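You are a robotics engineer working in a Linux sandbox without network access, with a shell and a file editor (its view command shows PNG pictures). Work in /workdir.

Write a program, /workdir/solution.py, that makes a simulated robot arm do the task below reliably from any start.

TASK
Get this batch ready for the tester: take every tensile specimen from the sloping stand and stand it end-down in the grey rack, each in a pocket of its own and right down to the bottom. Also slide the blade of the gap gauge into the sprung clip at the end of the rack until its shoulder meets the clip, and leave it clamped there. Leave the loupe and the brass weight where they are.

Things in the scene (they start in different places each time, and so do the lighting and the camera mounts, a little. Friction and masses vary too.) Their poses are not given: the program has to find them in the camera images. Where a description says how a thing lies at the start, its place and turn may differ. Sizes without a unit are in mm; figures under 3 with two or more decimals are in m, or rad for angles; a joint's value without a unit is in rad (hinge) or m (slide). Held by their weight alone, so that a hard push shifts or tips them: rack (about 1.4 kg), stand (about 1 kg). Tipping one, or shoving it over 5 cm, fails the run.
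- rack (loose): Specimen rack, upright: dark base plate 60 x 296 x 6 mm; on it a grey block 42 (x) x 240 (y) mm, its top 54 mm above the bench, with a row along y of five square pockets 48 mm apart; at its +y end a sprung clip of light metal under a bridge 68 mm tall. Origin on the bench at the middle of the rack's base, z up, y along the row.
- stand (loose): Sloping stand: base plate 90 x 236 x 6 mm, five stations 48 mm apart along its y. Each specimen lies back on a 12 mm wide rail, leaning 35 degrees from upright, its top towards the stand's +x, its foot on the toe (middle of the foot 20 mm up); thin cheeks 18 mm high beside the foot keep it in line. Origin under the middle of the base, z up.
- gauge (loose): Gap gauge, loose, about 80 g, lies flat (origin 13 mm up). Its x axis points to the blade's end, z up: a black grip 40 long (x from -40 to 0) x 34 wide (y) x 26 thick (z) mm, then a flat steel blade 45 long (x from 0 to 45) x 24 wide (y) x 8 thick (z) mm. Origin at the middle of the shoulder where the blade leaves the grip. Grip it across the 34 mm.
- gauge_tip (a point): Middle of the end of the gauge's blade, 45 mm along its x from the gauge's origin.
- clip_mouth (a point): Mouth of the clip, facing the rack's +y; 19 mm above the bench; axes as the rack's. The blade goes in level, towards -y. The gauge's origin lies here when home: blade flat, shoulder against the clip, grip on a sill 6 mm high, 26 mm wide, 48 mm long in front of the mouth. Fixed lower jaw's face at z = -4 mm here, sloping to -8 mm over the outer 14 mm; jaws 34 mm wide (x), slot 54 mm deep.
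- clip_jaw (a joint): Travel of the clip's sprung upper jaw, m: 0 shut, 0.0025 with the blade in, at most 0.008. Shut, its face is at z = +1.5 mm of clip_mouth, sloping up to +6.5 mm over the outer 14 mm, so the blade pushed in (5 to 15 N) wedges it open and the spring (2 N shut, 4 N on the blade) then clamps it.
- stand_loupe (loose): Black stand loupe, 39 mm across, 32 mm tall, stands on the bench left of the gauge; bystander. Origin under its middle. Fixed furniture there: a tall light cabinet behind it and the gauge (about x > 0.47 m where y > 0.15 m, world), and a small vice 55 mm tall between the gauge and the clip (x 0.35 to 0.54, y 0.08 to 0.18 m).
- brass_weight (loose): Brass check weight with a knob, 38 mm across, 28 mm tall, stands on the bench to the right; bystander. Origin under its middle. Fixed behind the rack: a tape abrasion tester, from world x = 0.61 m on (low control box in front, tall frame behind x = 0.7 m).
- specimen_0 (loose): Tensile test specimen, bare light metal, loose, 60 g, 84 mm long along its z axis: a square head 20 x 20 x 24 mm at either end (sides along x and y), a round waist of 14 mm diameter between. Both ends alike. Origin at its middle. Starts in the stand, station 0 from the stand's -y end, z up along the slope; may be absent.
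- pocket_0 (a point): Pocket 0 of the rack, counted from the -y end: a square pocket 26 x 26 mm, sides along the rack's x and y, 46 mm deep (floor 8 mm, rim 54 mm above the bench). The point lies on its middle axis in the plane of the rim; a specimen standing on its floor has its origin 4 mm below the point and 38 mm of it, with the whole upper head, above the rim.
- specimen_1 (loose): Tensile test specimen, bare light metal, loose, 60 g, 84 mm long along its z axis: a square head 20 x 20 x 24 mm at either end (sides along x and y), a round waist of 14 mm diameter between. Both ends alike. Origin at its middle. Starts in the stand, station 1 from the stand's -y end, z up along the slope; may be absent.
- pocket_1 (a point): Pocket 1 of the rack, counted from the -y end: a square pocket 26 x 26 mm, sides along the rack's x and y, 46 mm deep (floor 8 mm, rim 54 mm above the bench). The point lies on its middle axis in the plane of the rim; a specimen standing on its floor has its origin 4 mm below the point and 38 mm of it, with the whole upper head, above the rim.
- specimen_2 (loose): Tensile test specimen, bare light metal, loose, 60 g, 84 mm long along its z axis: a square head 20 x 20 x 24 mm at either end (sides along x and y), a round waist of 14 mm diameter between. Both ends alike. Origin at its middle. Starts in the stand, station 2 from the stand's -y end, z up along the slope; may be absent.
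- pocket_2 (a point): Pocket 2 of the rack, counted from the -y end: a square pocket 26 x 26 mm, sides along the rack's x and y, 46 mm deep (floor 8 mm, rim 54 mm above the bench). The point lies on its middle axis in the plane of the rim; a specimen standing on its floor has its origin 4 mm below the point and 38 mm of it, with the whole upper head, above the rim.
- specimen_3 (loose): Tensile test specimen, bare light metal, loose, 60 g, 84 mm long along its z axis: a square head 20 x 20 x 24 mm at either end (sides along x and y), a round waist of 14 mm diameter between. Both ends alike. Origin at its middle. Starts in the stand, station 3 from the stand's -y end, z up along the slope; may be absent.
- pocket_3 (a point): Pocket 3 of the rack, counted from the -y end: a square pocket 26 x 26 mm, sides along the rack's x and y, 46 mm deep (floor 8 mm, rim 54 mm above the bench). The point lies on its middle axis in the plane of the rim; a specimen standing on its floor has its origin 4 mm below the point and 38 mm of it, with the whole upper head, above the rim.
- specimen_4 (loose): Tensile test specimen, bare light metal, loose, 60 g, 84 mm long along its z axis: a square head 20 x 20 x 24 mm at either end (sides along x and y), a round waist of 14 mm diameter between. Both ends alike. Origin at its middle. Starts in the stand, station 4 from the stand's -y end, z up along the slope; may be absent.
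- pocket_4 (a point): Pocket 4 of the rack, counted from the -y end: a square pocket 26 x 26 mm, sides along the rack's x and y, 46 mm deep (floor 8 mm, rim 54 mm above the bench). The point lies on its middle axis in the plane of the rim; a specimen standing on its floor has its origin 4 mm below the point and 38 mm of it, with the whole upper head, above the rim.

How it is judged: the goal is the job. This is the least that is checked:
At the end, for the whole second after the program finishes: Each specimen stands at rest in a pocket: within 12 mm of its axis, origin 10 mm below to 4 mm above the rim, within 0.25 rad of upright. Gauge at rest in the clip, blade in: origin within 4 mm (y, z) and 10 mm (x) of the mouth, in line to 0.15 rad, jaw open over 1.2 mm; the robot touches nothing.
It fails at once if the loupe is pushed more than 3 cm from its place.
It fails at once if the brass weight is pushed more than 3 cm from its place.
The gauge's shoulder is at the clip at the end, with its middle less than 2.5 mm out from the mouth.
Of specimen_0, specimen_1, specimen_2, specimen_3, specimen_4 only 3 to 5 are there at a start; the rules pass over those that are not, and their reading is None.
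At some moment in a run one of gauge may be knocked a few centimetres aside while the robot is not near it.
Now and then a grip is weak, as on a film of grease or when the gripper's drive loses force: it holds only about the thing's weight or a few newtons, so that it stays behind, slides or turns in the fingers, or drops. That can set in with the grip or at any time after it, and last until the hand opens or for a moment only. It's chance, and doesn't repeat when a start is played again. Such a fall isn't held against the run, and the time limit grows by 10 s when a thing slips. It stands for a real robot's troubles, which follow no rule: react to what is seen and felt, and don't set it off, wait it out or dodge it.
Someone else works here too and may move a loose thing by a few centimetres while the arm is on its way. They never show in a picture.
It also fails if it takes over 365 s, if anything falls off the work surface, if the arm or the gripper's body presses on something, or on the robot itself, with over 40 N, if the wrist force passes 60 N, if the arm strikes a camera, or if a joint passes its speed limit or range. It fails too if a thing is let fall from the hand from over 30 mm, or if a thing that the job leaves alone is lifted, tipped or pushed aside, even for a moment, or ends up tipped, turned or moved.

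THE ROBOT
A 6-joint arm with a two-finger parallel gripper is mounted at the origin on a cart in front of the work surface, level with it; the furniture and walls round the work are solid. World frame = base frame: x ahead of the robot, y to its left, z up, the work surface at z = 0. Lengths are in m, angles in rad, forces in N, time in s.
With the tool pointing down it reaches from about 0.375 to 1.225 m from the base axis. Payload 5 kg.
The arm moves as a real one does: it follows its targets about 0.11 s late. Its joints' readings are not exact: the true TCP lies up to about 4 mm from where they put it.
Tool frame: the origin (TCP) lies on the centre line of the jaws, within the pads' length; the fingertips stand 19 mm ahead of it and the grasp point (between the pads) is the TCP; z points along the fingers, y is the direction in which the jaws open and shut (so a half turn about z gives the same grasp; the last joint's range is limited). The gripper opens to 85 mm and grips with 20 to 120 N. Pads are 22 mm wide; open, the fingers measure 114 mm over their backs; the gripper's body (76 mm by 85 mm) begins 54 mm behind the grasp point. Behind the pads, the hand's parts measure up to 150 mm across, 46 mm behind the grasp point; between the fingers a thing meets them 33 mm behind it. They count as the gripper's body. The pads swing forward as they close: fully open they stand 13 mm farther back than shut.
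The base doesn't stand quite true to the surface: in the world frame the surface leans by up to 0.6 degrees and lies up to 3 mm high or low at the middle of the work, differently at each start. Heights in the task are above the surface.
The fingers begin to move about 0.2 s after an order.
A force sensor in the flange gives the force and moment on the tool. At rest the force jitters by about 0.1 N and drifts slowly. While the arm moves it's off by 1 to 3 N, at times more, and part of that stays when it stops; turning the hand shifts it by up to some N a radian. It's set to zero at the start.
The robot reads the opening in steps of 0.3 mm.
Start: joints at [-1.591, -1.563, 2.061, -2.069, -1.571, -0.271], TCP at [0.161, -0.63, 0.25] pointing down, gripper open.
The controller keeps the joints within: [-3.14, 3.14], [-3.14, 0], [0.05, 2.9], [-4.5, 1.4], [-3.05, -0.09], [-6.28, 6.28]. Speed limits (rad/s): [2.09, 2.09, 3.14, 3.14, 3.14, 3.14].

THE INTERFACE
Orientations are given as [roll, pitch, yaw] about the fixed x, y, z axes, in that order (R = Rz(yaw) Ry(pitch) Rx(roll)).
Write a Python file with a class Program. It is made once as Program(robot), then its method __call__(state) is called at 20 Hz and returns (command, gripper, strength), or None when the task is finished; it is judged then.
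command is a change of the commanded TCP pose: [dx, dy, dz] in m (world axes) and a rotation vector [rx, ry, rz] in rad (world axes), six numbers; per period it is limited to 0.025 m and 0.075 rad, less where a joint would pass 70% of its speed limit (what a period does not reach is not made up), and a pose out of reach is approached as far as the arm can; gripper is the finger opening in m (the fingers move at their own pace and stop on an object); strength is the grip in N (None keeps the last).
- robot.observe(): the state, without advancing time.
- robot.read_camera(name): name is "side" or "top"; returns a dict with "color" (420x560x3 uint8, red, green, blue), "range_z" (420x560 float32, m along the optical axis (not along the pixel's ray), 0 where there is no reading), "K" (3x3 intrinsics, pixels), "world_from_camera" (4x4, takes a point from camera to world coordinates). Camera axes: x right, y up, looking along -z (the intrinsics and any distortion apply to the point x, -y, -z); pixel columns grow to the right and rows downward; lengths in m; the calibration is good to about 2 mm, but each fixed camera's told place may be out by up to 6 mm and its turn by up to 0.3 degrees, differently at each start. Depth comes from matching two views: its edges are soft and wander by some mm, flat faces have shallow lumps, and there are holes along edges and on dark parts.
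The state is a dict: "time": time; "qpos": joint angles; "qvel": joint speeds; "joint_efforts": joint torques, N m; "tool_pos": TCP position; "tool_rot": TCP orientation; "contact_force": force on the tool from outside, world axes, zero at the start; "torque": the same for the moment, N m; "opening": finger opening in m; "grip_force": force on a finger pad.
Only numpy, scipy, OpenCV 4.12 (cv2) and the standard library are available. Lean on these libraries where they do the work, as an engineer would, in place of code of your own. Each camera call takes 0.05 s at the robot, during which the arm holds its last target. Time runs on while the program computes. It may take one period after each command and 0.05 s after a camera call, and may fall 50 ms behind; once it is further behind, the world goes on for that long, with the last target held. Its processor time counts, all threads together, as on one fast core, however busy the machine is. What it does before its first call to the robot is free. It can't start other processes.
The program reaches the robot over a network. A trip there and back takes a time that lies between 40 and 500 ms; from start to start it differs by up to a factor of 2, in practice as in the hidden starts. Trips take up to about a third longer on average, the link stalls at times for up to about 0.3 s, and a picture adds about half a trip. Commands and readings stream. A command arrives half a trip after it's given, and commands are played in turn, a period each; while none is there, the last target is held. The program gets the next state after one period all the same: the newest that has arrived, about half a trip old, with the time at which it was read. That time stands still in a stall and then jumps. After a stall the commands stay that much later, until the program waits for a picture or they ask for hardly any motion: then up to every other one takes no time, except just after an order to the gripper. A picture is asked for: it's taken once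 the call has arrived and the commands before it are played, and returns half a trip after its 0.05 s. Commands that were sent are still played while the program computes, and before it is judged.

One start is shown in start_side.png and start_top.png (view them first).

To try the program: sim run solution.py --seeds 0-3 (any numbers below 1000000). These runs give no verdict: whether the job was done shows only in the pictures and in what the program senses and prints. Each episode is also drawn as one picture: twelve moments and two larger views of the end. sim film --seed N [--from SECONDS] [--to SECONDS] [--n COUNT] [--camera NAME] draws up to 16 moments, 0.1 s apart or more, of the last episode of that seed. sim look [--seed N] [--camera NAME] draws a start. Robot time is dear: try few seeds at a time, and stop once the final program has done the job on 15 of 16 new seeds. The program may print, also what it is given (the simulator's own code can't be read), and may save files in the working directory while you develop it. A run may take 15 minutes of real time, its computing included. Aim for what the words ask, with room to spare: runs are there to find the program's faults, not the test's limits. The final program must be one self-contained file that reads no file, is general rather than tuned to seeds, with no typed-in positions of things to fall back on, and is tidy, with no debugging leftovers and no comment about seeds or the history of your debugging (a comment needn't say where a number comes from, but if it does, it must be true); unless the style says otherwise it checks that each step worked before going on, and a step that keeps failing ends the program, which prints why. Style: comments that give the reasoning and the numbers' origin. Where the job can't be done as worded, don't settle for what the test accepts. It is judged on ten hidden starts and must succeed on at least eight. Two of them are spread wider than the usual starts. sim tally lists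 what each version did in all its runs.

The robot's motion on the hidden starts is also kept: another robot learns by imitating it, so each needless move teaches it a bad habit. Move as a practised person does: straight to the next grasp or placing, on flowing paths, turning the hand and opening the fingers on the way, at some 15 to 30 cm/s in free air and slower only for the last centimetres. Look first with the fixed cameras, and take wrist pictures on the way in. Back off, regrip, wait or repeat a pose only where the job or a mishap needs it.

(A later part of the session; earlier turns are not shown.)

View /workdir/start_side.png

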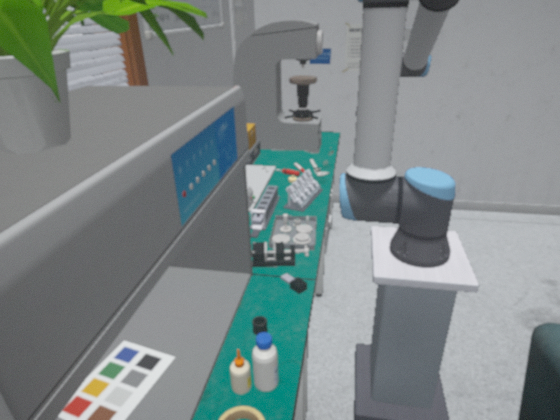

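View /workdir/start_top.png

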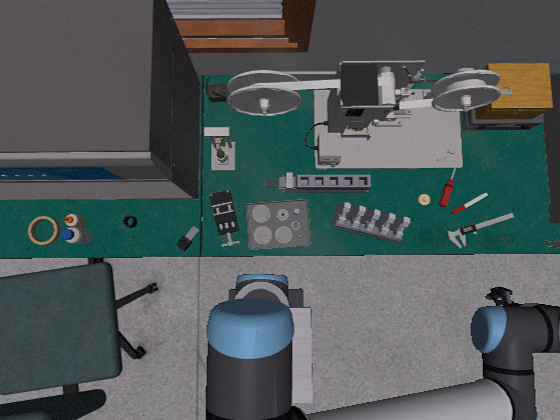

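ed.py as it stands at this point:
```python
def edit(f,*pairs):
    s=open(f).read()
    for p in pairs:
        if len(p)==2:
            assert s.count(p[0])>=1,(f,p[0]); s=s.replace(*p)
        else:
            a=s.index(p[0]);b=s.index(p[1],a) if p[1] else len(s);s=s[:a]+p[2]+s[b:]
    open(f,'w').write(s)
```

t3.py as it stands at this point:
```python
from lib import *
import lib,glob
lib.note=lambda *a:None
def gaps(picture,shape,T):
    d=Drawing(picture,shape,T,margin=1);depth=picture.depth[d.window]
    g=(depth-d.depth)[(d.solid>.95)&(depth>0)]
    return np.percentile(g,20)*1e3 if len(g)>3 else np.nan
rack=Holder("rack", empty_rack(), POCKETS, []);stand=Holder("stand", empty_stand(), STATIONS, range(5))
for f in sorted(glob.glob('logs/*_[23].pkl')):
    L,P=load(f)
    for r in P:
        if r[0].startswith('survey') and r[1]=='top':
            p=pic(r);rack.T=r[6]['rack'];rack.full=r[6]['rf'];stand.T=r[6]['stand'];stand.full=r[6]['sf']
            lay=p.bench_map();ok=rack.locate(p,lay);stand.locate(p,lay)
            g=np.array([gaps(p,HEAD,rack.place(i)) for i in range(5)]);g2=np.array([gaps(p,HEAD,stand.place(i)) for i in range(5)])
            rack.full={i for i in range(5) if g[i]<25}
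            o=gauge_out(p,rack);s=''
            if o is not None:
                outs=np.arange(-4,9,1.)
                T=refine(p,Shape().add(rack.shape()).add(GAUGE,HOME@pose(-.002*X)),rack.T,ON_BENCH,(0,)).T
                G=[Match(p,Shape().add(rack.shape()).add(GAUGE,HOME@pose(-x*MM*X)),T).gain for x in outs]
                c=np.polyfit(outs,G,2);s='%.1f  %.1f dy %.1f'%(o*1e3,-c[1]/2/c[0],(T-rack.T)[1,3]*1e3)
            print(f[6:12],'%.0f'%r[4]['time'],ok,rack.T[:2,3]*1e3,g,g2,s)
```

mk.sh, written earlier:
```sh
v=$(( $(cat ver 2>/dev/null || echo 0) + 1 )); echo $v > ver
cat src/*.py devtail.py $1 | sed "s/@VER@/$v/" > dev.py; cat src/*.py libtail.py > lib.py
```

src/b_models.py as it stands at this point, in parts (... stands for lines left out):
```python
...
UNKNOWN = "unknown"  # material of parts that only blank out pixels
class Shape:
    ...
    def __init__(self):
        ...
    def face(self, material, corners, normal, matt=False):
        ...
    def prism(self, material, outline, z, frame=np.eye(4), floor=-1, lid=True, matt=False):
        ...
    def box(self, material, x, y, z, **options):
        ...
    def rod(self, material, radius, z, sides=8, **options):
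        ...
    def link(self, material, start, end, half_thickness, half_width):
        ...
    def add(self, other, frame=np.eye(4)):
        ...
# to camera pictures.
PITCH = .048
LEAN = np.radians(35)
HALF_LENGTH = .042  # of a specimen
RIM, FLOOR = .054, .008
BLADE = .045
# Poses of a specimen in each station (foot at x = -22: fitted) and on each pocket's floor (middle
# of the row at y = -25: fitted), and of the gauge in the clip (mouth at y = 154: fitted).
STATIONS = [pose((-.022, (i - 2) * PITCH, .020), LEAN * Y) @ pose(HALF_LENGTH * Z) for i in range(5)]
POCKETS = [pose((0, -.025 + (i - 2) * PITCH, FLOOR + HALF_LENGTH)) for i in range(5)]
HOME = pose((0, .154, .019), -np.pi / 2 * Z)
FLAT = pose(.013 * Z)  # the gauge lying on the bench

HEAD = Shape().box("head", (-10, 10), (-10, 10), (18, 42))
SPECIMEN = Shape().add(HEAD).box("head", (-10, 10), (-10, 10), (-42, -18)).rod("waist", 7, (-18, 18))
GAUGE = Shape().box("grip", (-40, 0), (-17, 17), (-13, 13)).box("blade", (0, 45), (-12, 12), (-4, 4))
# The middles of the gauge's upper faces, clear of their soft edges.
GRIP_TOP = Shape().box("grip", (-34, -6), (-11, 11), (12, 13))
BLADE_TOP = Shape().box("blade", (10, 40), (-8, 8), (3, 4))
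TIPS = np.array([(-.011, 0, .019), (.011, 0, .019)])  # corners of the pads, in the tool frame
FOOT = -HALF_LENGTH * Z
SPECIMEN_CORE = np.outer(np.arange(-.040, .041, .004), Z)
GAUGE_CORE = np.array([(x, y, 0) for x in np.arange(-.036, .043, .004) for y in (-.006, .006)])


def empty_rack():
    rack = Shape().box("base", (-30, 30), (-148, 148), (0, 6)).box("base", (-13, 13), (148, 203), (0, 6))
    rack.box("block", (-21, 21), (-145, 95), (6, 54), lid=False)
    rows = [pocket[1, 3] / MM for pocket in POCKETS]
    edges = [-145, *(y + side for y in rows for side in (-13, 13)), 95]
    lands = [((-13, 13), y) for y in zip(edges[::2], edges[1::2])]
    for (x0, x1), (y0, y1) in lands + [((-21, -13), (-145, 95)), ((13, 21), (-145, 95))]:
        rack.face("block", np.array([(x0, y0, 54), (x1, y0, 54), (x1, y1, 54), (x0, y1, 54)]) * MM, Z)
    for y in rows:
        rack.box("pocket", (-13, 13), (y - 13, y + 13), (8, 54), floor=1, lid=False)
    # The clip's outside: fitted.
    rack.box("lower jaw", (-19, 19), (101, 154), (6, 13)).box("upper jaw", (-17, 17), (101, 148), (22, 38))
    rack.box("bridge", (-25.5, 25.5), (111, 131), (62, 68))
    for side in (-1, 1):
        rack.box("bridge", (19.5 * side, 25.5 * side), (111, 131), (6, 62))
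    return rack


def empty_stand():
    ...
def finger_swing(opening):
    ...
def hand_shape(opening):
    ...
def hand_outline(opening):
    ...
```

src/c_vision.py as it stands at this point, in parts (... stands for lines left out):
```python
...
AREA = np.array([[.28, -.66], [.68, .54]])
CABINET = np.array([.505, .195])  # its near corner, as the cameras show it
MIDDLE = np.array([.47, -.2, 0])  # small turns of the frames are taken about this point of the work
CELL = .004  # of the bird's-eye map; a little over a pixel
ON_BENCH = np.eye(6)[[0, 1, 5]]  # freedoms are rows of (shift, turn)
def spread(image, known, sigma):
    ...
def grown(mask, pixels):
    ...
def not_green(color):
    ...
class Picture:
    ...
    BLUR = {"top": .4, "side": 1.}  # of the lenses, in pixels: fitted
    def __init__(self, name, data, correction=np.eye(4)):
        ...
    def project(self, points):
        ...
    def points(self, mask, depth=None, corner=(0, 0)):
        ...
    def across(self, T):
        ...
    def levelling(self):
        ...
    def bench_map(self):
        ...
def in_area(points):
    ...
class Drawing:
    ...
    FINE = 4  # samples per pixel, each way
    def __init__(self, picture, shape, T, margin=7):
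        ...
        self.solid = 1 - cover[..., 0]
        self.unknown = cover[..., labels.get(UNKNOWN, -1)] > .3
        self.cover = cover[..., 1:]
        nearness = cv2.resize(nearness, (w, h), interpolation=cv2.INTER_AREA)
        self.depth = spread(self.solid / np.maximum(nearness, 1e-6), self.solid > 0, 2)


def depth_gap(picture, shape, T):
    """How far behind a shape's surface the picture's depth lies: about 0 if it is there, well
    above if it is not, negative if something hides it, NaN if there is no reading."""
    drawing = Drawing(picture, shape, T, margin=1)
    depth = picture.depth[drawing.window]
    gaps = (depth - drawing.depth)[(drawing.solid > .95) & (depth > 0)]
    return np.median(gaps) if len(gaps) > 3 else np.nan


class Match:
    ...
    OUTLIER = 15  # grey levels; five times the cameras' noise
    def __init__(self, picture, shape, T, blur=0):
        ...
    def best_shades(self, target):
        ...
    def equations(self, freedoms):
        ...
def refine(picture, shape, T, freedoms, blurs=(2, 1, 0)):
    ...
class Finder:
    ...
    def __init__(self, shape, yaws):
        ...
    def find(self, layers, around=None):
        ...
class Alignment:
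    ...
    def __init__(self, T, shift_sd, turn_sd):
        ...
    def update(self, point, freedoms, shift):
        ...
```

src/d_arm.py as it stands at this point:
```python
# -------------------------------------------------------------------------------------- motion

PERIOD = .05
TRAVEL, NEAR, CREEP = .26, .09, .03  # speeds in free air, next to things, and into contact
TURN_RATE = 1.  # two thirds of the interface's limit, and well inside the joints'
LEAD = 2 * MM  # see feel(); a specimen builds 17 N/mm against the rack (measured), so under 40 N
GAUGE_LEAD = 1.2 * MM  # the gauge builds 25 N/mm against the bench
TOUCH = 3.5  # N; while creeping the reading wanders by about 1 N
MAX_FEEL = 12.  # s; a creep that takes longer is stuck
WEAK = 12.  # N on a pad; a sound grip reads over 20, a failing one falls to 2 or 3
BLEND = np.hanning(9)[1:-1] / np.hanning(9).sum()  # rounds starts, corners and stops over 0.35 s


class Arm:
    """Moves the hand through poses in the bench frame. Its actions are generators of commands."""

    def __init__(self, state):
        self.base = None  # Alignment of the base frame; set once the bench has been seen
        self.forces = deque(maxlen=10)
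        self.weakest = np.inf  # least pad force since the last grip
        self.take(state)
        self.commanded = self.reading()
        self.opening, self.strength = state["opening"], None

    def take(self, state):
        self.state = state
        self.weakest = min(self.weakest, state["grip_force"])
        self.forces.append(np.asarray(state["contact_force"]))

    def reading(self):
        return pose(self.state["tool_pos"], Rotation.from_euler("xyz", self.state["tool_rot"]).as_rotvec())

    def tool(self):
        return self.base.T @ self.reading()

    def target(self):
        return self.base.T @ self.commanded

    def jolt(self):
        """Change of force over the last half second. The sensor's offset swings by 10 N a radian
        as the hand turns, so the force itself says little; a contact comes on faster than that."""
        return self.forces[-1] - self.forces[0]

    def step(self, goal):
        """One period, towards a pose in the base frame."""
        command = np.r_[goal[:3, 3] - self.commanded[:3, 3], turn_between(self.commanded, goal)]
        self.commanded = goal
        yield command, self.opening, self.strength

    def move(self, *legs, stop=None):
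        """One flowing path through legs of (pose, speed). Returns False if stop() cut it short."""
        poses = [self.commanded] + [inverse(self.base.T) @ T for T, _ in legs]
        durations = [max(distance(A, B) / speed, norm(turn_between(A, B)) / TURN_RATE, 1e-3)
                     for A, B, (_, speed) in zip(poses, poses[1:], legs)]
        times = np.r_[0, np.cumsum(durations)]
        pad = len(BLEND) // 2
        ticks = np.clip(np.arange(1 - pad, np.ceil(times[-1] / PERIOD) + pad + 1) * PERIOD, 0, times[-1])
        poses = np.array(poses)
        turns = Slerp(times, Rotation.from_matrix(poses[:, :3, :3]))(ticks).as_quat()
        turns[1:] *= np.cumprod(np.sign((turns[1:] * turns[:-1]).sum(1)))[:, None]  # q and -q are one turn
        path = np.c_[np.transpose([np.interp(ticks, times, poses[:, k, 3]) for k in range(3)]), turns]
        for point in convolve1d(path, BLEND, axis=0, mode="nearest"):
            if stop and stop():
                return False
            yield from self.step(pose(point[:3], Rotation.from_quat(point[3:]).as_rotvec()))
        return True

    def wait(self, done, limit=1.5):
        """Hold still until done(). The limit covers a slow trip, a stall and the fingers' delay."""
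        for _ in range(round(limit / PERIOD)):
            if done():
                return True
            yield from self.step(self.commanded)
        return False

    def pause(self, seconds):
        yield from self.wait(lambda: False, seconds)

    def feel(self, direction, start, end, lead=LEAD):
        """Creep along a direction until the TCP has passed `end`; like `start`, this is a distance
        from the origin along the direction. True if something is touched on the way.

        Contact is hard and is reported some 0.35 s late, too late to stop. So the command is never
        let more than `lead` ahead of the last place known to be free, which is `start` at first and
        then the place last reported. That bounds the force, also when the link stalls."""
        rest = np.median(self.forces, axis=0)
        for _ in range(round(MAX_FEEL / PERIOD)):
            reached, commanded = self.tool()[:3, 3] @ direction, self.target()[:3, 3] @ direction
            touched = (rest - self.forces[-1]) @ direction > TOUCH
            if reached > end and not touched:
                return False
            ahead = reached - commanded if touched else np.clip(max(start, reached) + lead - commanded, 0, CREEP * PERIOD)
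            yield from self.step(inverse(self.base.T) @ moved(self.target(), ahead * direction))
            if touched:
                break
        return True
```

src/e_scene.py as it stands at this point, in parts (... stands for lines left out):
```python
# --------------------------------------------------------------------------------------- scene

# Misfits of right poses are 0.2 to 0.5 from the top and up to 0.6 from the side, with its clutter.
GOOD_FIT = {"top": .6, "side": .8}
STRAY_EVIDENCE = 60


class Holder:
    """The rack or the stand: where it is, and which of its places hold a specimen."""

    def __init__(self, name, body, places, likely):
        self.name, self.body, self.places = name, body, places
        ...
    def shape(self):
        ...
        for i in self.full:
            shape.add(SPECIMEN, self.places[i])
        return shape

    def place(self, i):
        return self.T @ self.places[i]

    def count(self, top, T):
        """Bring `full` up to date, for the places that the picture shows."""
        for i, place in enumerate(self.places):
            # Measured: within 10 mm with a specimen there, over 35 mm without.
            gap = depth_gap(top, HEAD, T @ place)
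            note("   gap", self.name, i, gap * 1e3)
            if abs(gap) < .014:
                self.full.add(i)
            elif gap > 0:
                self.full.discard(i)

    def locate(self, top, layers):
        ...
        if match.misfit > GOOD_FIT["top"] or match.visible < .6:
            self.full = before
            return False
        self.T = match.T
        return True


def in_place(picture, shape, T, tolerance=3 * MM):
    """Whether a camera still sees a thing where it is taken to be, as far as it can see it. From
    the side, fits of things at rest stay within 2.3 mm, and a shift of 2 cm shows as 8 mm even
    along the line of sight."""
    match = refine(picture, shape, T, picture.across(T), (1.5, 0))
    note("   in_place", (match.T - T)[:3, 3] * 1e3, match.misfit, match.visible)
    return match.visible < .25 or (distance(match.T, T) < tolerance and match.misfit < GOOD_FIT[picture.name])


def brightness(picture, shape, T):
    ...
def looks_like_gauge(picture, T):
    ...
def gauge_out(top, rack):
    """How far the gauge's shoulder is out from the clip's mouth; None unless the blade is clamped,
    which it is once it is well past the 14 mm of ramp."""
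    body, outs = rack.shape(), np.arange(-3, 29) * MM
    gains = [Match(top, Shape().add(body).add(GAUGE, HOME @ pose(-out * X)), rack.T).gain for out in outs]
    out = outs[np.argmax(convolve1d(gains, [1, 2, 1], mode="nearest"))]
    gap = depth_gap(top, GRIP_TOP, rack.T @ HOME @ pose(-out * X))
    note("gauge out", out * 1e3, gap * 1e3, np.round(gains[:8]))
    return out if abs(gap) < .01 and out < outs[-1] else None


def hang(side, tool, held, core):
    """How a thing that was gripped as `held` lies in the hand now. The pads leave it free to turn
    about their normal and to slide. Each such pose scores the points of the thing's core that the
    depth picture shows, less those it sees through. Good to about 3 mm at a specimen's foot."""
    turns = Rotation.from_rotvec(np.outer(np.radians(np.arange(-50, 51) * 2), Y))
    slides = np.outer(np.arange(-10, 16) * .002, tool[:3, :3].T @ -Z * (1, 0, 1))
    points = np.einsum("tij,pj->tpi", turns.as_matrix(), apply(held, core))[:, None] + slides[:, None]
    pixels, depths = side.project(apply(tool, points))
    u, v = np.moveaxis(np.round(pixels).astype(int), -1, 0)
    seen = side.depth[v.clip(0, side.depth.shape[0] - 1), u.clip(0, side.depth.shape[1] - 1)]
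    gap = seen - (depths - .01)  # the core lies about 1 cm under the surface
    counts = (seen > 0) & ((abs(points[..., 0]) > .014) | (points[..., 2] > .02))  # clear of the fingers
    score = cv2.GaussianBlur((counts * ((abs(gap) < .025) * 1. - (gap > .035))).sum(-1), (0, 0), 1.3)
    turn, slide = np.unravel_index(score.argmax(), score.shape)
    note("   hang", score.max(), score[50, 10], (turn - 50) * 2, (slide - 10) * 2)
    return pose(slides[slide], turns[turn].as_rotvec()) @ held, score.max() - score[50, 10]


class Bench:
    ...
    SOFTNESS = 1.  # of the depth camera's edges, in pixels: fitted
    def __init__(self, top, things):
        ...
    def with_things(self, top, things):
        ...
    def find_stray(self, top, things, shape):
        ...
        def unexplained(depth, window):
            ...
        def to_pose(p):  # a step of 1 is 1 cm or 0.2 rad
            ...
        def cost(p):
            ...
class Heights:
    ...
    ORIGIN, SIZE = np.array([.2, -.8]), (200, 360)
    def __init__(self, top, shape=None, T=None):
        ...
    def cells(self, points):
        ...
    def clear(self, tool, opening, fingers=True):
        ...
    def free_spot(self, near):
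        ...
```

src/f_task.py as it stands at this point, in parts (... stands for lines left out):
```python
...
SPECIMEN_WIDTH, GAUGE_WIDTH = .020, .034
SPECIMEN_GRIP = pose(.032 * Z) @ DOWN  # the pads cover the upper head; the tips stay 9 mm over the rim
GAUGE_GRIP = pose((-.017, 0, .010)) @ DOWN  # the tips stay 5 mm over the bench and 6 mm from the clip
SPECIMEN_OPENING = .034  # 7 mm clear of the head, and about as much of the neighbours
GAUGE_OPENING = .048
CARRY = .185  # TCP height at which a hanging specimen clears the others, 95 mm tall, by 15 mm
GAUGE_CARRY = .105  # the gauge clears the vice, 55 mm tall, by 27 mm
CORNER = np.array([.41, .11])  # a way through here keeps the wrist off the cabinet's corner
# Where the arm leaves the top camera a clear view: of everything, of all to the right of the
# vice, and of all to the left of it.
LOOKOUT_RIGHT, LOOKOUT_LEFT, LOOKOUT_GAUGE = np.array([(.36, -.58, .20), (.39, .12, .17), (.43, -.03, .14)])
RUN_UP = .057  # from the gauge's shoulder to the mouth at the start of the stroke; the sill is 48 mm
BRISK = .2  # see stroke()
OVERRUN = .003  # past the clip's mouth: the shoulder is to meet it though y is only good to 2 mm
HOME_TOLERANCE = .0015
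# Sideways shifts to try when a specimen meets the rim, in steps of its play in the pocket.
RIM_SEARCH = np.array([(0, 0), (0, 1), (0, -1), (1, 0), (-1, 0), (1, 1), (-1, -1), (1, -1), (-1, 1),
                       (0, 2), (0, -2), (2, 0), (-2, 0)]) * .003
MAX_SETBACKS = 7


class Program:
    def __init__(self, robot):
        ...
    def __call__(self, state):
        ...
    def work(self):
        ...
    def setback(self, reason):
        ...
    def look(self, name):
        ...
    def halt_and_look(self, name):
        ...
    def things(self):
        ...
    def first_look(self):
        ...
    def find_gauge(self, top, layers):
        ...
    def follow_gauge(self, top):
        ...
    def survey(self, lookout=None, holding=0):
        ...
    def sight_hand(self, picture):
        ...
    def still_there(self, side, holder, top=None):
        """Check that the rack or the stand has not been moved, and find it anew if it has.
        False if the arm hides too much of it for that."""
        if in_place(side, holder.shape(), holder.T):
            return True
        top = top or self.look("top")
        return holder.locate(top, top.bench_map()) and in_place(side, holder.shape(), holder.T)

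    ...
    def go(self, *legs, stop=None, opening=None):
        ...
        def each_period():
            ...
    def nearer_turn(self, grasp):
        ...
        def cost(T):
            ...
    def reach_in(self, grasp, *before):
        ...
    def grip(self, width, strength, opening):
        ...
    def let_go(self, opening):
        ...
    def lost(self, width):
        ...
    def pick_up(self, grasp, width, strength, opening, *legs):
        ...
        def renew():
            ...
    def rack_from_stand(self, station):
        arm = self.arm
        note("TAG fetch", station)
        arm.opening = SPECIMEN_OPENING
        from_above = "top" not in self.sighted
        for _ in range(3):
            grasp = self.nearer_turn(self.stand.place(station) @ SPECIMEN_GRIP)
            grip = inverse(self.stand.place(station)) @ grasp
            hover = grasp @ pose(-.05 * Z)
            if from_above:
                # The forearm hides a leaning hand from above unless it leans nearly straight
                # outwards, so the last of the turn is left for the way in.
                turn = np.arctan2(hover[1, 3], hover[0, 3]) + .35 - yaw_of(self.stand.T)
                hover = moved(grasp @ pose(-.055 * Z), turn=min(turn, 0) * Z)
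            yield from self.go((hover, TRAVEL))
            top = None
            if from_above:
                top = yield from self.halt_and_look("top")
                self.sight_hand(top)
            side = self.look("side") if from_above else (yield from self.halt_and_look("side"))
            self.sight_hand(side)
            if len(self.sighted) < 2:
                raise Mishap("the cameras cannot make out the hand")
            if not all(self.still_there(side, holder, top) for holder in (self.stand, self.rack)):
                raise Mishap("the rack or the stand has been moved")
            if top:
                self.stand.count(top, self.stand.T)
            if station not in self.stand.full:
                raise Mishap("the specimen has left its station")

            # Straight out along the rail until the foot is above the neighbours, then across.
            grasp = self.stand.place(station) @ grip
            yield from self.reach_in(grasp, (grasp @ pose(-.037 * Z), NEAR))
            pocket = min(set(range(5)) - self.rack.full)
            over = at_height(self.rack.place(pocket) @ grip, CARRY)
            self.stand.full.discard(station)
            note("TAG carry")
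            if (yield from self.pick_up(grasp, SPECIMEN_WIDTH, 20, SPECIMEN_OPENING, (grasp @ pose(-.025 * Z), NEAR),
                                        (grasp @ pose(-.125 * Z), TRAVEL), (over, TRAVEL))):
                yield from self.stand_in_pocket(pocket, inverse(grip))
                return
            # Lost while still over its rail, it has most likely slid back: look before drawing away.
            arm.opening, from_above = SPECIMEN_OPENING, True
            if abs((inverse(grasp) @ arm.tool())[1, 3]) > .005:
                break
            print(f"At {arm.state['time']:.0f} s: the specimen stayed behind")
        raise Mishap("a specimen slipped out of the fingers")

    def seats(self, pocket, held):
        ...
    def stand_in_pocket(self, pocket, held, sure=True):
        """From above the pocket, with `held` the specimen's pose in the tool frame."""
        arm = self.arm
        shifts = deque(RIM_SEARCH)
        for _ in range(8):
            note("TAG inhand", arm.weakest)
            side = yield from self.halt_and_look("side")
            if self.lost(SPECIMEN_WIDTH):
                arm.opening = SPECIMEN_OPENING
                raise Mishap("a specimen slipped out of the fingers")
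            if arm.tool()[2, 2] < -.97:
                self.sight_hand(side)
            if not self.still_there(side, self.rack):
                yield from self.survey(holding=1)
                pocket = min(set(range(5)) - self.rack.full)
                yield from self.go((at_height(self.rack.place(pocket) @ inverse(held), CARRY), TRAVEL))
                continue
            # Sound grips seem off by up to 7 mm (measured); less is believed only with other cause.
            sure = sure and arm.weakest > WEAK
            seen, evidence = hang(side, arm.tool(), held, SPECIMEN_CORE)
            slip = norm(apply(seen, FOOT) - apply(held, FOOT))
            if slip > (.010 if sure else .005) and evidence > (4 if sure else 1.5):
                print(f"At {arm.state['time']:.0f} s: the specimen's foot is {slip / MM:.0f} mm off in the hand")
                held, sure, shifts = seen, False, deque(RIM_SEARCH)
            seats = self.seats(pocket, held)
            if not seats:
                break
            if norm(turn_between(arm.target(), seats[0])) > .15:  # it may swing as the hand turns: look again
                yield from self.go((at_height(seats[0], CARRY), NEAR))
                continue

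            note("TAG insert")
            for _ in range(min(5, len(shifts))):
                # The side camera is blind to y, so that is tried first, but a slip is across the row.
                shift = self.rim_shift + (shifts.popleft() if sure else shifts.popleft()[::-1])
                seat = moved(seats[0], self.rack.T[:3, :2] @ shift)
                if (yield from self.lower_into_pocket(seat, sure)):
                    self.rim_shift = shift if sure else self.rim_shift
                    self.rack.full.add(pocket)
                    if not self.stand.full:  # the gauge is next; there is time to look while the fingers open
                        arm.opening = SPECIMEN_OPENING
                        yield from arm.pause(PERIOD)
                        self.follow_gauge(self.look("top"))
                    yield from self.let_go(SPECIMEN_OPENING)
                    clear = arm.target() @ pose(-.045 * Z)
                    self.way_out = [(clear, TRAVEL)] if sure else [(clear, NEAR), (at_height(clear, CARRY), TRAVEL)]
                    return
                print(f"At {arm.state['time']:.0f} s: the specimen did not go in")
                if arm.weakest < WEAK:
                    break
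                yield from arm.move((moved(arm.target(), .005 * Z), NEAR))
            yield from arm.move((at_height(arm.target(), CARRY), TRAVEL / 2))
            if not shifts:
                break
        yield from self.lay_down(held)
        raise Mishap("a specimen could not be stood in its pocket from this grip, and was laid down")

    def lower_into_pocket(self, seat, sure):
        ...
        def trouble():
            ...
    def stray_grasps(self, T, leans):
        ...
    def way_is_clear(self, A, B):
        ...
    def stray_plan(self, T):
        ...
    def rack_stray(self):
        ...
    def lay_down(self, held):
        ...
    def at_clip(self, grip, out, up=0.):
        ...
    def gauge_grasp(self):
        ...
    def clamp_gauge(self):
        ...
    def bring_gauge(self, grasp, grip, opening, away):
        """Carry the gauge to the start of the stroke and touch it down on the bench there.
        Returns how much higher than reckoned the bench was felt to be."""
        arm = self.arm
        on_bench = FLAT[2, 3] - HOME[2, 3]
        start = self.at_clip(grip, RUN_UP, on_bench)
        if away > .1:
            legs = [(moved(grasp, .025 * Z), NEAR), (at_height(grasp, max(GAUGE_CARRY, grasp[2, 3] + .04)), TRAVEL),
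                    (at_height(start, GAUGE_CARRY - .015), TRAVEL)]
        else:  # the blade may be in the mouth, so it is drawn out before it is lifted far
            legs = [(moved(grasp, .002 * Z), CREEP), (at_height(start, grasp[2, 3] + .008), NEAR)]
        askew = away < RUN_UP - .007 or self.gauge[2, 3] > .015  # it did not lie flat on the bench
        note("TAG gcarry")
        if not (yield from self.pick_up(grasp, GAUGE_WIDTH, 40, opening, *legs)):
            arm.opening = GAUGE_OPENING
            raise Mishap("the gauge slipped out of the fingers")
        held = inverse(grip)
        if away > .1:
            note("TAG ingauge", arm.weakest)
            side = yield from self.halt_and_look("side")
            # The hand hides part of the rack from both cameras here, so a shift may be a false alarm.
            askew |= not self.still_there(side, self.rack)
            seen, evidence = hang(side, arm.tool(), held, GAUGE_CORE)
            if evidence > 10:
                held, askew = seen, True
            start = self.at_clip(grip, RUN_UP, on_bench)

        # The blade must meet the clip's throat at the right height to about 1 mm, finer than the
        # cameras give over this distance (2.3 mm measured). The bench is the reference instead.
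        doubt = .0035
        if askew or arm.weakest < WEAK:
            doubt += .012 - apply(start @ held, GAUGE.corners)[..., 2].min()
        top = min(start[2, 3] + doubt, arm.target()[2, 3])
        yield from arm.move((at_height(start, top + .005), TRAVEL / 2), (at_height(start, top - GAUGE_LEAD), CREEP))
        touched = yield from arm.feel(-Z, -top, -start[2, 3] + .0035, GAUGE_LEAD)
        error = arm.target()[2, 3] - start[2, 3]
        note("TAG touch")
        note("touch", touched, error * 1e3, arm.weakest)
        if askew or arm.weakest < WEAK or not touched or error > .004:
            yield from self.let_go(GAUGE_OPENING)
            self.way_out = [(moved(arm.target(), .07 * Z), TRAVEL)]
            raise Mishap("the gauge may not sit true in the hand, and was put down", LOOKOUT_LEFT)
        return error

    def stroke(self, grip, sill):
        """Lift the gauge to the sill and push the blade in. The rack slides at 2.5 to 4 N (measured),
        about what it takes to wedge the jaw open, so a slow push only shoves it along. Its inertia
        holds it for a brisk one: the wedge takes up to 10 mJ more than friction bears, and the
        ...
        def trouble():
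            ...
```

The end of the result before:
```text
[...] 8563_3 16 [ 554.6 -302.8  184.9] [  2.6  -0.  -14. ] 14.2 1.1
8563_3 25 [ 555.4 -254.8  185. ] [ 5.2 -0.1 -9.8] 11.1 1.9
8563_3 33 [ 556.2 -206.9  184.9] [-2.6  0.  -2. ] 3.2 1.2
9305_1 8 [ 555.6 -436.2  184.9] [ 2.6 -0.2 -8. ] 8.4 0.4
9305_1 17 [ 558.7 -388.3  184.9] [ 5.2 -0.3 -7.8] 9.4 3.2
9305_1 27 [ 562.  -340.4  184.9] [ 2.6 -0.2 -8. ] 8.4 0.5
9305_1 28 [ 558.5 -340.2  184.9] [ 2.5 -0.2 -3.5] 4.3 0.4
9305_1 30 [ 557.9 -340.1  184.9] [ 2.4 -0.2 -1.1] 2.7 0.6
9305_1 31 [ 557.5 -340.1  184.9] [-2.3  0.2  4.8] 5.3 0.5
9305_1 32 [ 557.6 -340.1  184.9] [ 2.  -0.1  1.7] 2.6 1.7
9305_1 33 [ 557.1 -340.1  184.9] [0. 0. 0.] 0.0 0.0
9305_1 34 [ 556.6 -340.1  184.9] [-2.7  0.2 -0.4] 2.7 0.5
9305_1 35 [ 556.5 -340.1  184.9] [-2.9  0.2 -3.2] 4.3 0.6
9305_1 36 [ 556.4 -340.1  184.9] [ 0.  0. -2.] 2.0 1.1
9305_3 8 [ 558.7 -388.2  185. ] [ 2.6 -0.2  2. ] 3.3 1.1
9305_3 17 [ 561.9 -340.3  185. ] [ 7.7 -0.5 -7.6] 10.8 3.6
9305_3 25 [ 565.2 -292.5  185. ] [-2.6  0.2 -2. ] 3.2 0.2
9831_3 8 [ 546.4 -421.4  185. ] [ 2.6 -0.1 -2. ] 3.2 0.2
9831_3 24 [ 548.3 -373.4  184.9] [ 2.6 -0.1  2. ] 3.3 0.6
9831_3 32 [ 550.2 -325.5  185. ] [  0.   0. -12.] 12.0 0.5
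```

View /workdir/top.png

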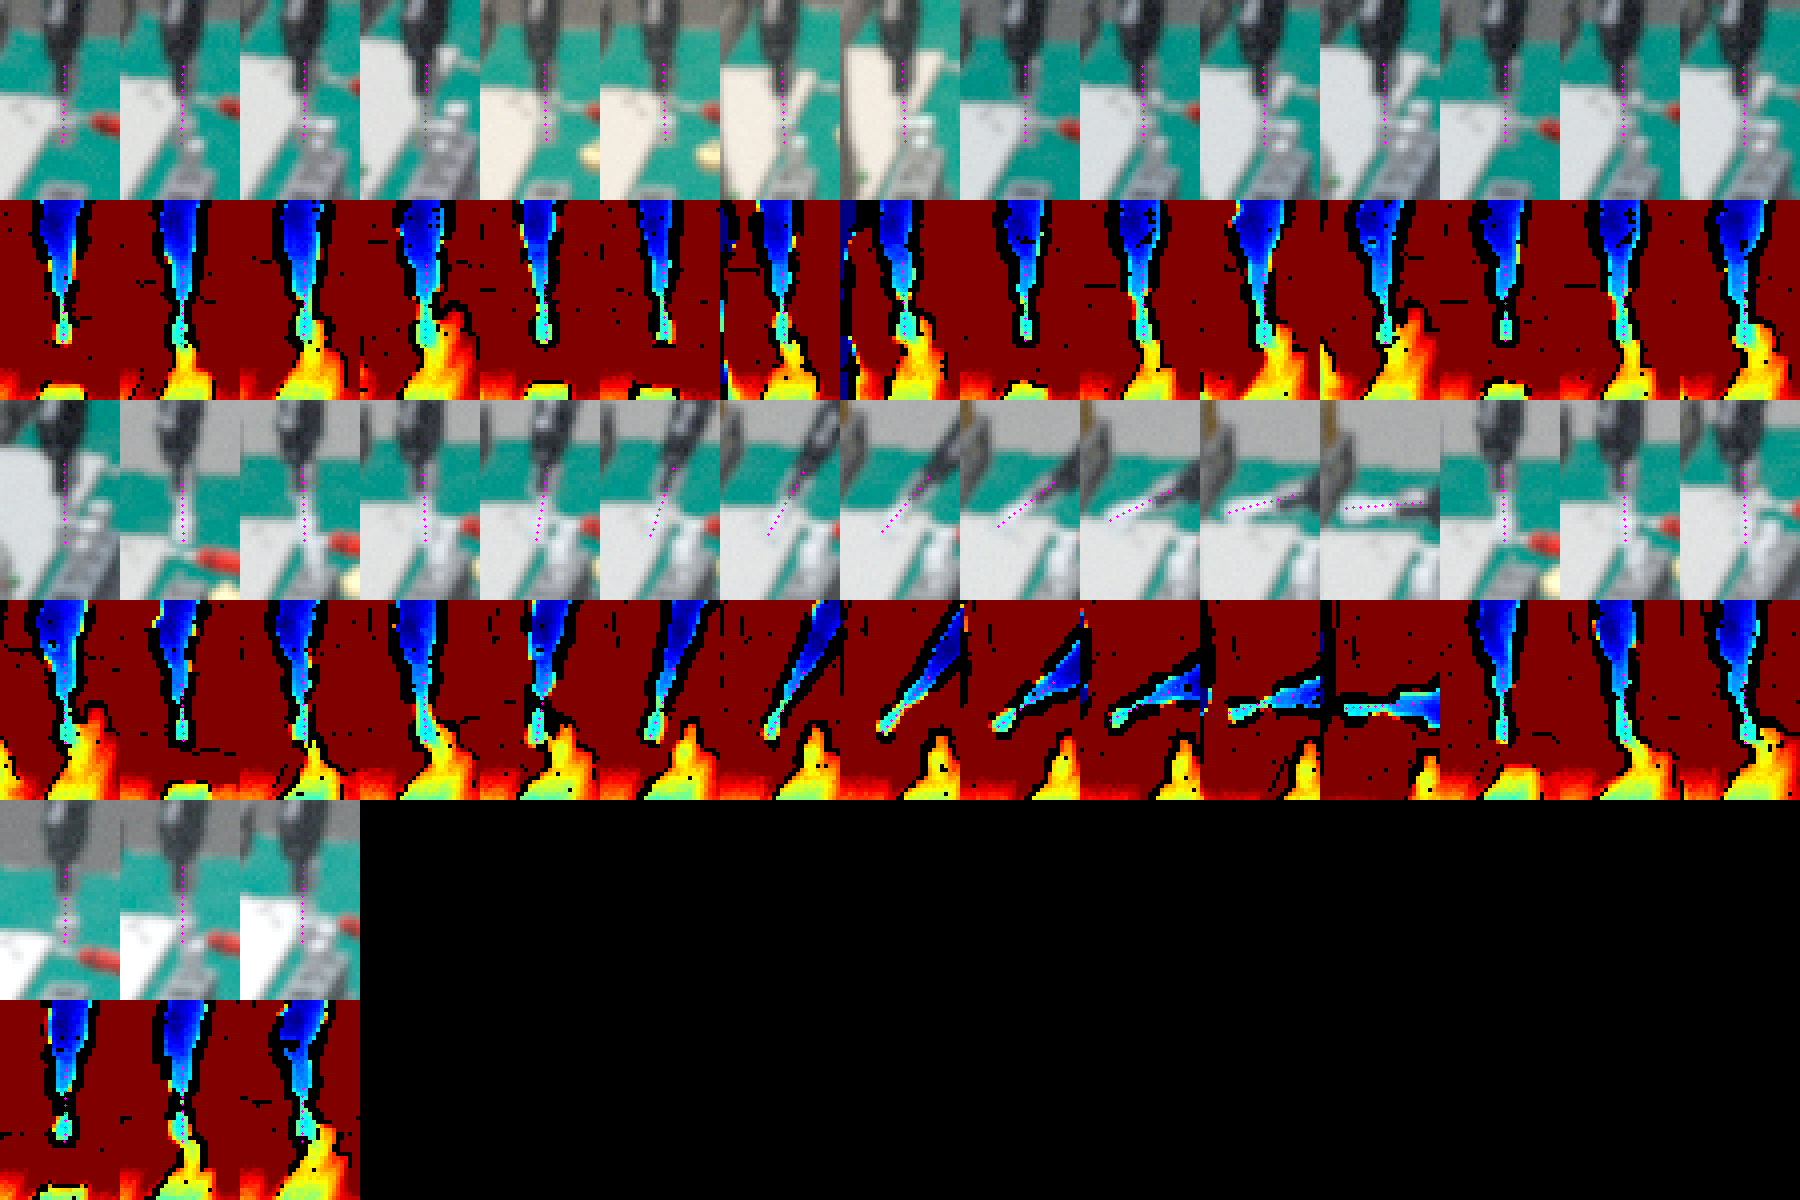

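```bash
cd /workdir; cat > e1.py <<'E'
from ed import edit
edit('src/b_models.py',("(mouth at y = 154: fitted)","(mouth at y = 156: fitted)"),("pose((0, .154, .019)","pose((0, .156, .019)"))
edit('src/c_vision.py',
("def depth_gap(picture, shape, T):","def depth_gap(picture, shape, T, percentile=50):"),
("return np.median(gaps) if","return np.percentile(gaps, percentile) if"))
edit('src/d_arm.py',
("MAX_FEEL = 12.  # s; a creep that takes longer is stuck\n",""),
("        for _ in range(round(MAX_FEEL / PERIOD)):\n",
 "        for _ in range(round((3 + (end - start) / lead) / PERIOD)):  # any longer, and it is stuck\n"))
edit('src/e_scene.py',
("STRAY_EVIDENCE = 60\n","STRAY_EVIDENCE = 100  # see find_stray(); a specimen scores about 200, other leftovers under 70\n"),
("    def count(self, top, T):","def in_place",'''    def count(self, top, T, places=range(5)):
        """Bring `full` up to date, for those of the places that the picture shows."""
        for i in places:
            # A head may stand 3 mm off its place, so its highest pixels are taken. Measured:
            # within 6 mm with a specimen there, over 25 mm without.
            gap = depth_gap(top, HEAD, T @ self.places[i], 20)
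            note("   gap", self.name, i, gap * 1e3)
            if abs(gap) < .013:
                self.full.add(i)
            elif gap > 0:
                self.full.discard(i)

    def locate(self, top, layers, count=True):
        """Find it in a top picture; False if it is not seen well. Its specimens are to be counted
        only with the hand well away, as a finger can pass for one."""
        guesses = self.finder.find(layers, self.T)
        if not guesses:
            return False
        T, before = refine(top, self.shape(), guesses[0], ON_BENCH, (2, 1)).T, set(self.full)
        if count:
            self.count(top, T)
        match = refine(top, self.shape(), T, ON_BENCH, (1, 0))
        note("locate", self.name, match.T[:2, 3] * 1e3, yaw_of(match.T), match.misfit, match.visible, self.full)
        if match.misfit > GOOD_FIT["top"] or match.visible < .6:
            self.full = before
            return False
        self.T = match.T
        return True


'''),
('''# Misfits of right poses are 0.2 to 0.5 from the top and up to 0.6 from the side, with its clutter.
GOOD_FIT = {"top": .6, "side": .8}''','''# Misfits of right poses are 0.2 to 0.55 from the top and up to 0.6 from the side, with its clutter.
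GOOD_FIT = {"top": .7, "side": .8}'''),
("    body, outs = rack.shape()","def hang",'''    body, outs = rack.shape(), np.arange(-7, 29) * MM
    gains = [Match(top, Shape().add(body).add(GAUGE, HOME @ pose(-out * X)), rack.T).gain for out in outs]
    # The peak is broad and rough; a parabola through it gives 0.6 mm (standard deviation, measured).
    peak = outs[np.argmax(convolve1d(gains, [1, 2, 1], mode="nearest"))]
    near = abs(outs - peak) < 6.5 * MM
    curve = np.polyval(np.polyfit(outs[near], np.array(gains)[near], 2), fine := peak + np.linspace(-3, 3, 61) * MM)
    out = fine[curve.argmax()]
    gap = depth_gap(top, GRIP_TOP, rack.T @ HOME @ pose(-out * X))
    note("gauge out", out * 1e3, gap * 1e3)
    return out if abs(gap) < .01 and out < outs[-2] else None


'''),
("def hang(side, tool, held, core):\n    \"\"\"How a thing that was gripped as `held` lies in the hand now. The pads leave it free to turn\n    about their normal and to slide. Each such pose scores the points of the thing's core that the\n    depth picture shows, less those it sees through. Good to about 3 mm at a specimen's foot.\"\"\"",
 "def hang(side, tool, held):\n    \"\"\"How a specimen that was gripped as `held` lies in the hand now, and how much better that\n    scores than `held`. The pads leave it free to turn about their normal and to slide. Each such\n    pose scores the points of its axis that the depth picture shows, less those it sees through.\"\"\""),
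("apply(held, core)","apply(held, np.outer(np.arange(-.040, .041, .004), Z))"),
("# the core lies about","# the axis lies about"))
edit('src/b_models.py',("SPECIMEN_CORE = np","\n\ndef empty_rack",""))
edit('src/f_task.py',
("OVERRUN = .003  # past the clip's mouth: the shoulder is to meet it though y is only good to 2 mm\nHOME_TOLERANCE = .0015\n",
 "OVERRUN = .0045  # past the clip's mouth, for the shoulder to meet it with y up to 4 mm out (measured)\nHOME_TOLERANCE = .0016  # nearly three standard deviations of gauge_out()\n"),
("holder.locate(top, top.bench_map()) and in_place","holder.locate(top, top.bench_map(), count=False) and in_place"),
("self.stand.count(top, self.stand.T)","self.stand.count(top, self.stand.T, [station])"),
("            # Sound grips seem off by up to 7 mm (measured); less is believed only with other cause.",
 "            # The depth's edges wander: sound grips seem off by up to 11 mm (measured, where the\n            # evidence counts), so less is believed only after a weak grip or a miss."),
("hang(side, arm.tool(), held, SPECIMEN_CORE)","hang(side, arm.tool(), held)"),
("(.010 if sure else .005)","(.013 if sure else .005)"),
('''                yield from arm.move((moved(arm.target(), .005 * Z), NEAR))
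            yield from''','''                yield from arm.move((moved(arm.target(), .005 * Z), NEAR))
                if not in_place((yield from self.halt_and_look("side")), self.rack.shape(), self.rack.T):
                    shifts = deque(RIM_SEARCH)
                    break
            else:
                sure = False
            yield from'''),
('''        held = inverse(grip)
        if away > .1:''','''        top = min(start[2, 3] + doubt''','''        doubt = .0035
        if away > .1 or arm.weakest < WEAK:
            note("TAG ingauge", arm.weakest)
            top = yield from self.halt_and_look("top")  # the side camera has the cabinet in its way
            if not in_place(top, self.rack.shape(), self.rack.T, 1.5 * MM):
                askew |= not self.rack.locate(top, top.bench_map(), count=False)
                start = self.at_clip(grip, RUN_UP, on_bench)
                yield from arm.move((at_height(start, arm.target()[2, 3]), NEAR))
            # A gauge that turns or slides in the fingers lets its blade sag. The wrist may hide it.
            sag = depth_gap(top, BLADE_TOP, arm.tool() @ inverse(grip))
            note("sag", sag * 1e3)
            if sag > .007 or (arm.weakest < WEAK and not sag > -.01):
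                askew, doubt = True, np.inf if not sag > 0 else 1.5 * sag
        if askew or arm.weakest < WEAK:
            doubt += .010

        # The blade must meet the clip's throat at the right height to about 1 mm, finer than the
        # cameras give over this distance (2.3 mm measured). The bench is the reference instead.
'''),
("        top = min(start[2, 3] + doubt, arm.target()[2, 3])\n        yield from arm.move((at_height(start, top + .005), TRAVEL / 2), (at_height(start, top - GAUGE_LEAD), CREEP))\n        touched = yield from arm.feel(-Z, -top,",
 "        free = min(start[2, 3] + doubt, arm.target()[2, 3])\n        yield from arm.move((at_height(start, free + .005), TRAVEL / 2), (at_height(start, free - GAUGE_LEAD), CREEP))\n        touched = yield from arm.feel(-Z, -free,"),
)
E
python3 e1.py && sh mk.sh && export OMP_NUM_THREADS=1 && python3 t3.py | cut -c1-20,95-; grep -n "def pose" -B3 -A2 lib.py | head -3; sed -n '/^FOOT/,/^def empty_rack/p' lib.py
```

```text
5816_3 60 True [ 559
5816_3 95 True [ 560dy -0.1
5816_3 124 True [ 56.3 dy -0.1
5816_3 130 True [ 56 dy -0.1
5816_3 160 True [ 56.6 dy -0.1
5816_3 167 True [ 56.0 dy -0.1
8563_3 51 True [ 5559 dy -0.1
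9305_3 43 True [ 563dy -0.0
9305_3 51 True [ 563dy -0.0
9305_3 58 True [ 562dy -0.0
9305_3 65 True [ 562dy -0.0
9305_3 72 True [ 561dy -0.0
9305_3 79 True [ 561 dy -0.1
9305_3 86 True [ 561 -0.0
9305_3 93 True [ 560dy -0.0
9831_3 17 True [ 551
9831_3 59 True [ 551
9831_3 70 True [ 551dy -0.1
9831_3 77 True [ 5502 dy 0.0
40-
41-# ---------------------------------------------------------------------------------- transforms
42-
FOOT = -HALF_LENGTH * Z


def empty_rack():
```

```bash
cd /workdir; export OMP_NUM_THREADS=1; python3 t3.py | awk '{print $(NF-3),$(NF-2)}' | tr '\n' ';'; python3 - <<'E'
from ed import edit
edit('src/f_task.py',("            if not in_place(top, self.rack.shape(), self.rack.T, 1.5 * MM):\n",
"            if self.lost(GAUGE_WIDTH):\n                arm.opening = GAUGE_OPENING\n                raise Mishap(\"the gauge slipped out of the fingers\")\n            if not in_place(top, self.rack.shape(), self.rack.T, 1.5 * MM):\n"))
E
sh mk.sh; cat ver; sim run dev.py --seeds 9-12 2>&1 | cut -c1-200
```

```text
29.8 31.7;0.1 0.4;-0.4 -0.3;0.1 0.3;-0.3 -0.6;-0.7 -1.0;-1.0 -1.9;0.0 0.3;0.4 0.6;1.2 1.3;0.6 0.8;0.7 0.8;-0.2 0.1;0.4 0.5;0.6 0.7;32.7 28.9;34.5 31.5;1.0 1.3;-1.1 -3.2;5
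seed 9: ran (54.61 s, 1.95 s of it while the program computed)
  peaks (forces smoothed over 0.04 s; joint_speed as a share of its limit): {'wrist_N': 31.03, 'joint_speed': 0.31}; upsets: ['rack was moved 22 mm at 8.6 s', 'gauge knocked at 52.1 s']
  printed:
    /workdir/logs/r6934_5.pkl
    0.2 locate stand [ 403.64 -296.18] 0.183 0.271 1.000 {0, 1, 2, 3}
    0.2 locate rack [ 568.08 -231.97] 0.042 0.311 1.000 set()
    0.2 gauge [405.7  374.36] -0.109 0.211 1.000 3.083
    At 9 s: the specimen did not go in
    11.9 locate rack [ 549.07 -242.6 ] 0.042 0.311 0.639 set()
    39.1 gauge grasp True 0 0.048
    47.1 sag 0.986
    48.9 touch True 0.931 39.431
    52.8 locate rack [ 548.87 -245.76] 0.040 0.426 1.000 {0, 1, 2, 3}
    52.8 locate stand [ 403.82 -296.11] 0.183 0.237 1.000 set()
    52.8 gauge out -0.400 0.034
    Done: 4 specimens in the rack, the gauge in the clip.
seed 10: ran (67.23 s, 3.72 s of it while the program computed)
  peaks (forces smoothed over 0.04 s; joint_speed as a share of its limit): {'wrist_N': 21.4, 'joint_speed': 0.32}; upsets: ['gauge knocked at 52.2 s']
  printed:
    /workdir/logs/r4195_5.pkl
    0.3 locate stand [ 441.17 -421.09] -0.071 0.253 1.000 {0, 1, 3}
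    0.3 locate rack [ 561.06 -272.15] -0.059 0.220 1.000 set()
    0.3 gauge [391.35 256.19] -0.499 0.191 1.000 0.808
    13.8 locate rack [ 561.13 -272.36] -0.058 0.256 1.000 {0}
    At 14 s: the rack or the stand has been moved
    15.8 locate rack [ 561.1  -272.23] -0.058 0.232 1.000 {0}
    15.8 locate stand [ 441.14 -421.09] -0.071 0.246 1.000 {1, 3}
    15.8 gauge out -1.100 25.807
    15.8 gauge [391.54 256.25] -0.504 0.190 1.000 0.967
    At 20 s: weak grip, gripping again
    35.8 gauge grasp True 0 0.048
    43.7 sag 9.062
    50.0 touch True 8.277 7.219
    At 51 s: the gauge may not sit true in the hand, and was put down
    52.7 locate rack [ 560.99 -272.04] -0.059 0.293 1.000 {0, 1, 2}
    52.7 locate stand [ 441.69 -420.55] -0.070 0.234 1.000 set()
    52.7 gauge out -1.500 27.211
    52.7 gauge [615.59  10.79] -1.233 0.205 1.000 1.867
    52.7 gauge grasp True 0 0.048
    58.8 sag -3.476
    61.0 touch True 0.073 40.755
    65.3 locate rack [ 560.58 -276.51] -0.060 0.392 1.000 {0, 1, 2}
    65.3 locate stand [ 441.59 -420.54] -0.069 0.236 1.000 set()
    65.3 gauge out -0.500 -1.753
    Done: 3 specimens in the rack, the gauge in the clip.
seed 11: ran (58.23 s, 2.37 s of it while the program computed)
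  peaks (forces smoothed over 0.04 s; joint_speed as a share of its limit): {'wrist_N': 22.34, 'joint_speed': 0.32}; upsets: ['gauge knocked at 28.6 s']
  printed:
    /workdir/logs/r7717_5.pkl
    0.2 locate stand [ 422.31 -356.81] -0.193 0.263 1.000 {0, 1, 2, 3, 4}
    0.2 locate rack [ 551.6  -230.41] -0.054 0.184 1.000 set()
    0.2 gauge [380.72 331.49] 0.084 0.222 1.000 0.343
    42.2 gauge [365.86 370.96] 0.416 0.318 1.000 2.060
    42.4 gauge grasp True 0 0.048
    50.6 sag 2.063
    52.2 touch True 1.127 40.281
    56.3 locate rack [ 551.46 -231.16] -0.052 0.403 1.000 {0, 1, 2, 3, 4}
    56.3 locate stand [ 422.99 -356.81] -0.196 0.207 1.000 set()
    56.3 gauge out 1.600 1.672
    Done: 5 specimens in the rack, the gauge in the clip.
seed 12: stopped at 69.35 s: the force at the wrist passed 60 N (69.35 s, 3.1 s of it while the program computed)
  peaks (forces smoothed over 0.04 s; joint_speed as a share of its limit): {'wrist_N': 63.41, 'joint_speed': 0.38}; upsets: ['gauge knocked at 10.6 s']
  printed:
    /workdir/logs/r8079_5.pkl
    0.2 locate stand [ 403.75 -333.81] -0.124 0.284 1.000 {0, 1, 2, 3, 4}
    0.2 locate rack [ 549.2  -179.72] -0.055 0.236 1.000 set()
    0.2 gauge [375.36 320.65] 0.366 0.277 1.000 0.205
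    41.7 gauge [394.49 352.62] 0.474 0.252 1.000 1.303
    42.0 gauge grasp True 0 0.048
    49.9 sag 1.678
    51.6 touch True 1.076 39.840
    55.3 locate rack [ 549.18 -178.27] -0.056 0.614 0.929 set()
    55.3 locate stand [ 404.   -333.75] -0.126 0.220 1.000 set()
    55.3 gauge out -0.500 -2.873
    55.3 plan [ 548.75 -209.83   93.04] [ 0.   -0.7  -0.71] 0
    At 67 s: the specimen's foot is 57 mm off in the hand
    At 69 s: the specimen's foot is 16 mm off in the hand
    At 69 s: the specimen did not go in
seed 9 drawn, picture: /workdir/pics/film_33_9.png
seed 10 drawn, picture: /workdir/pics/film_33_10.png
seed 11 drawn, picture: /workdir/pics/film_33_11.png
seed 12 drawn, picture: /workdir/pics/film_33_12.png
4 run
```

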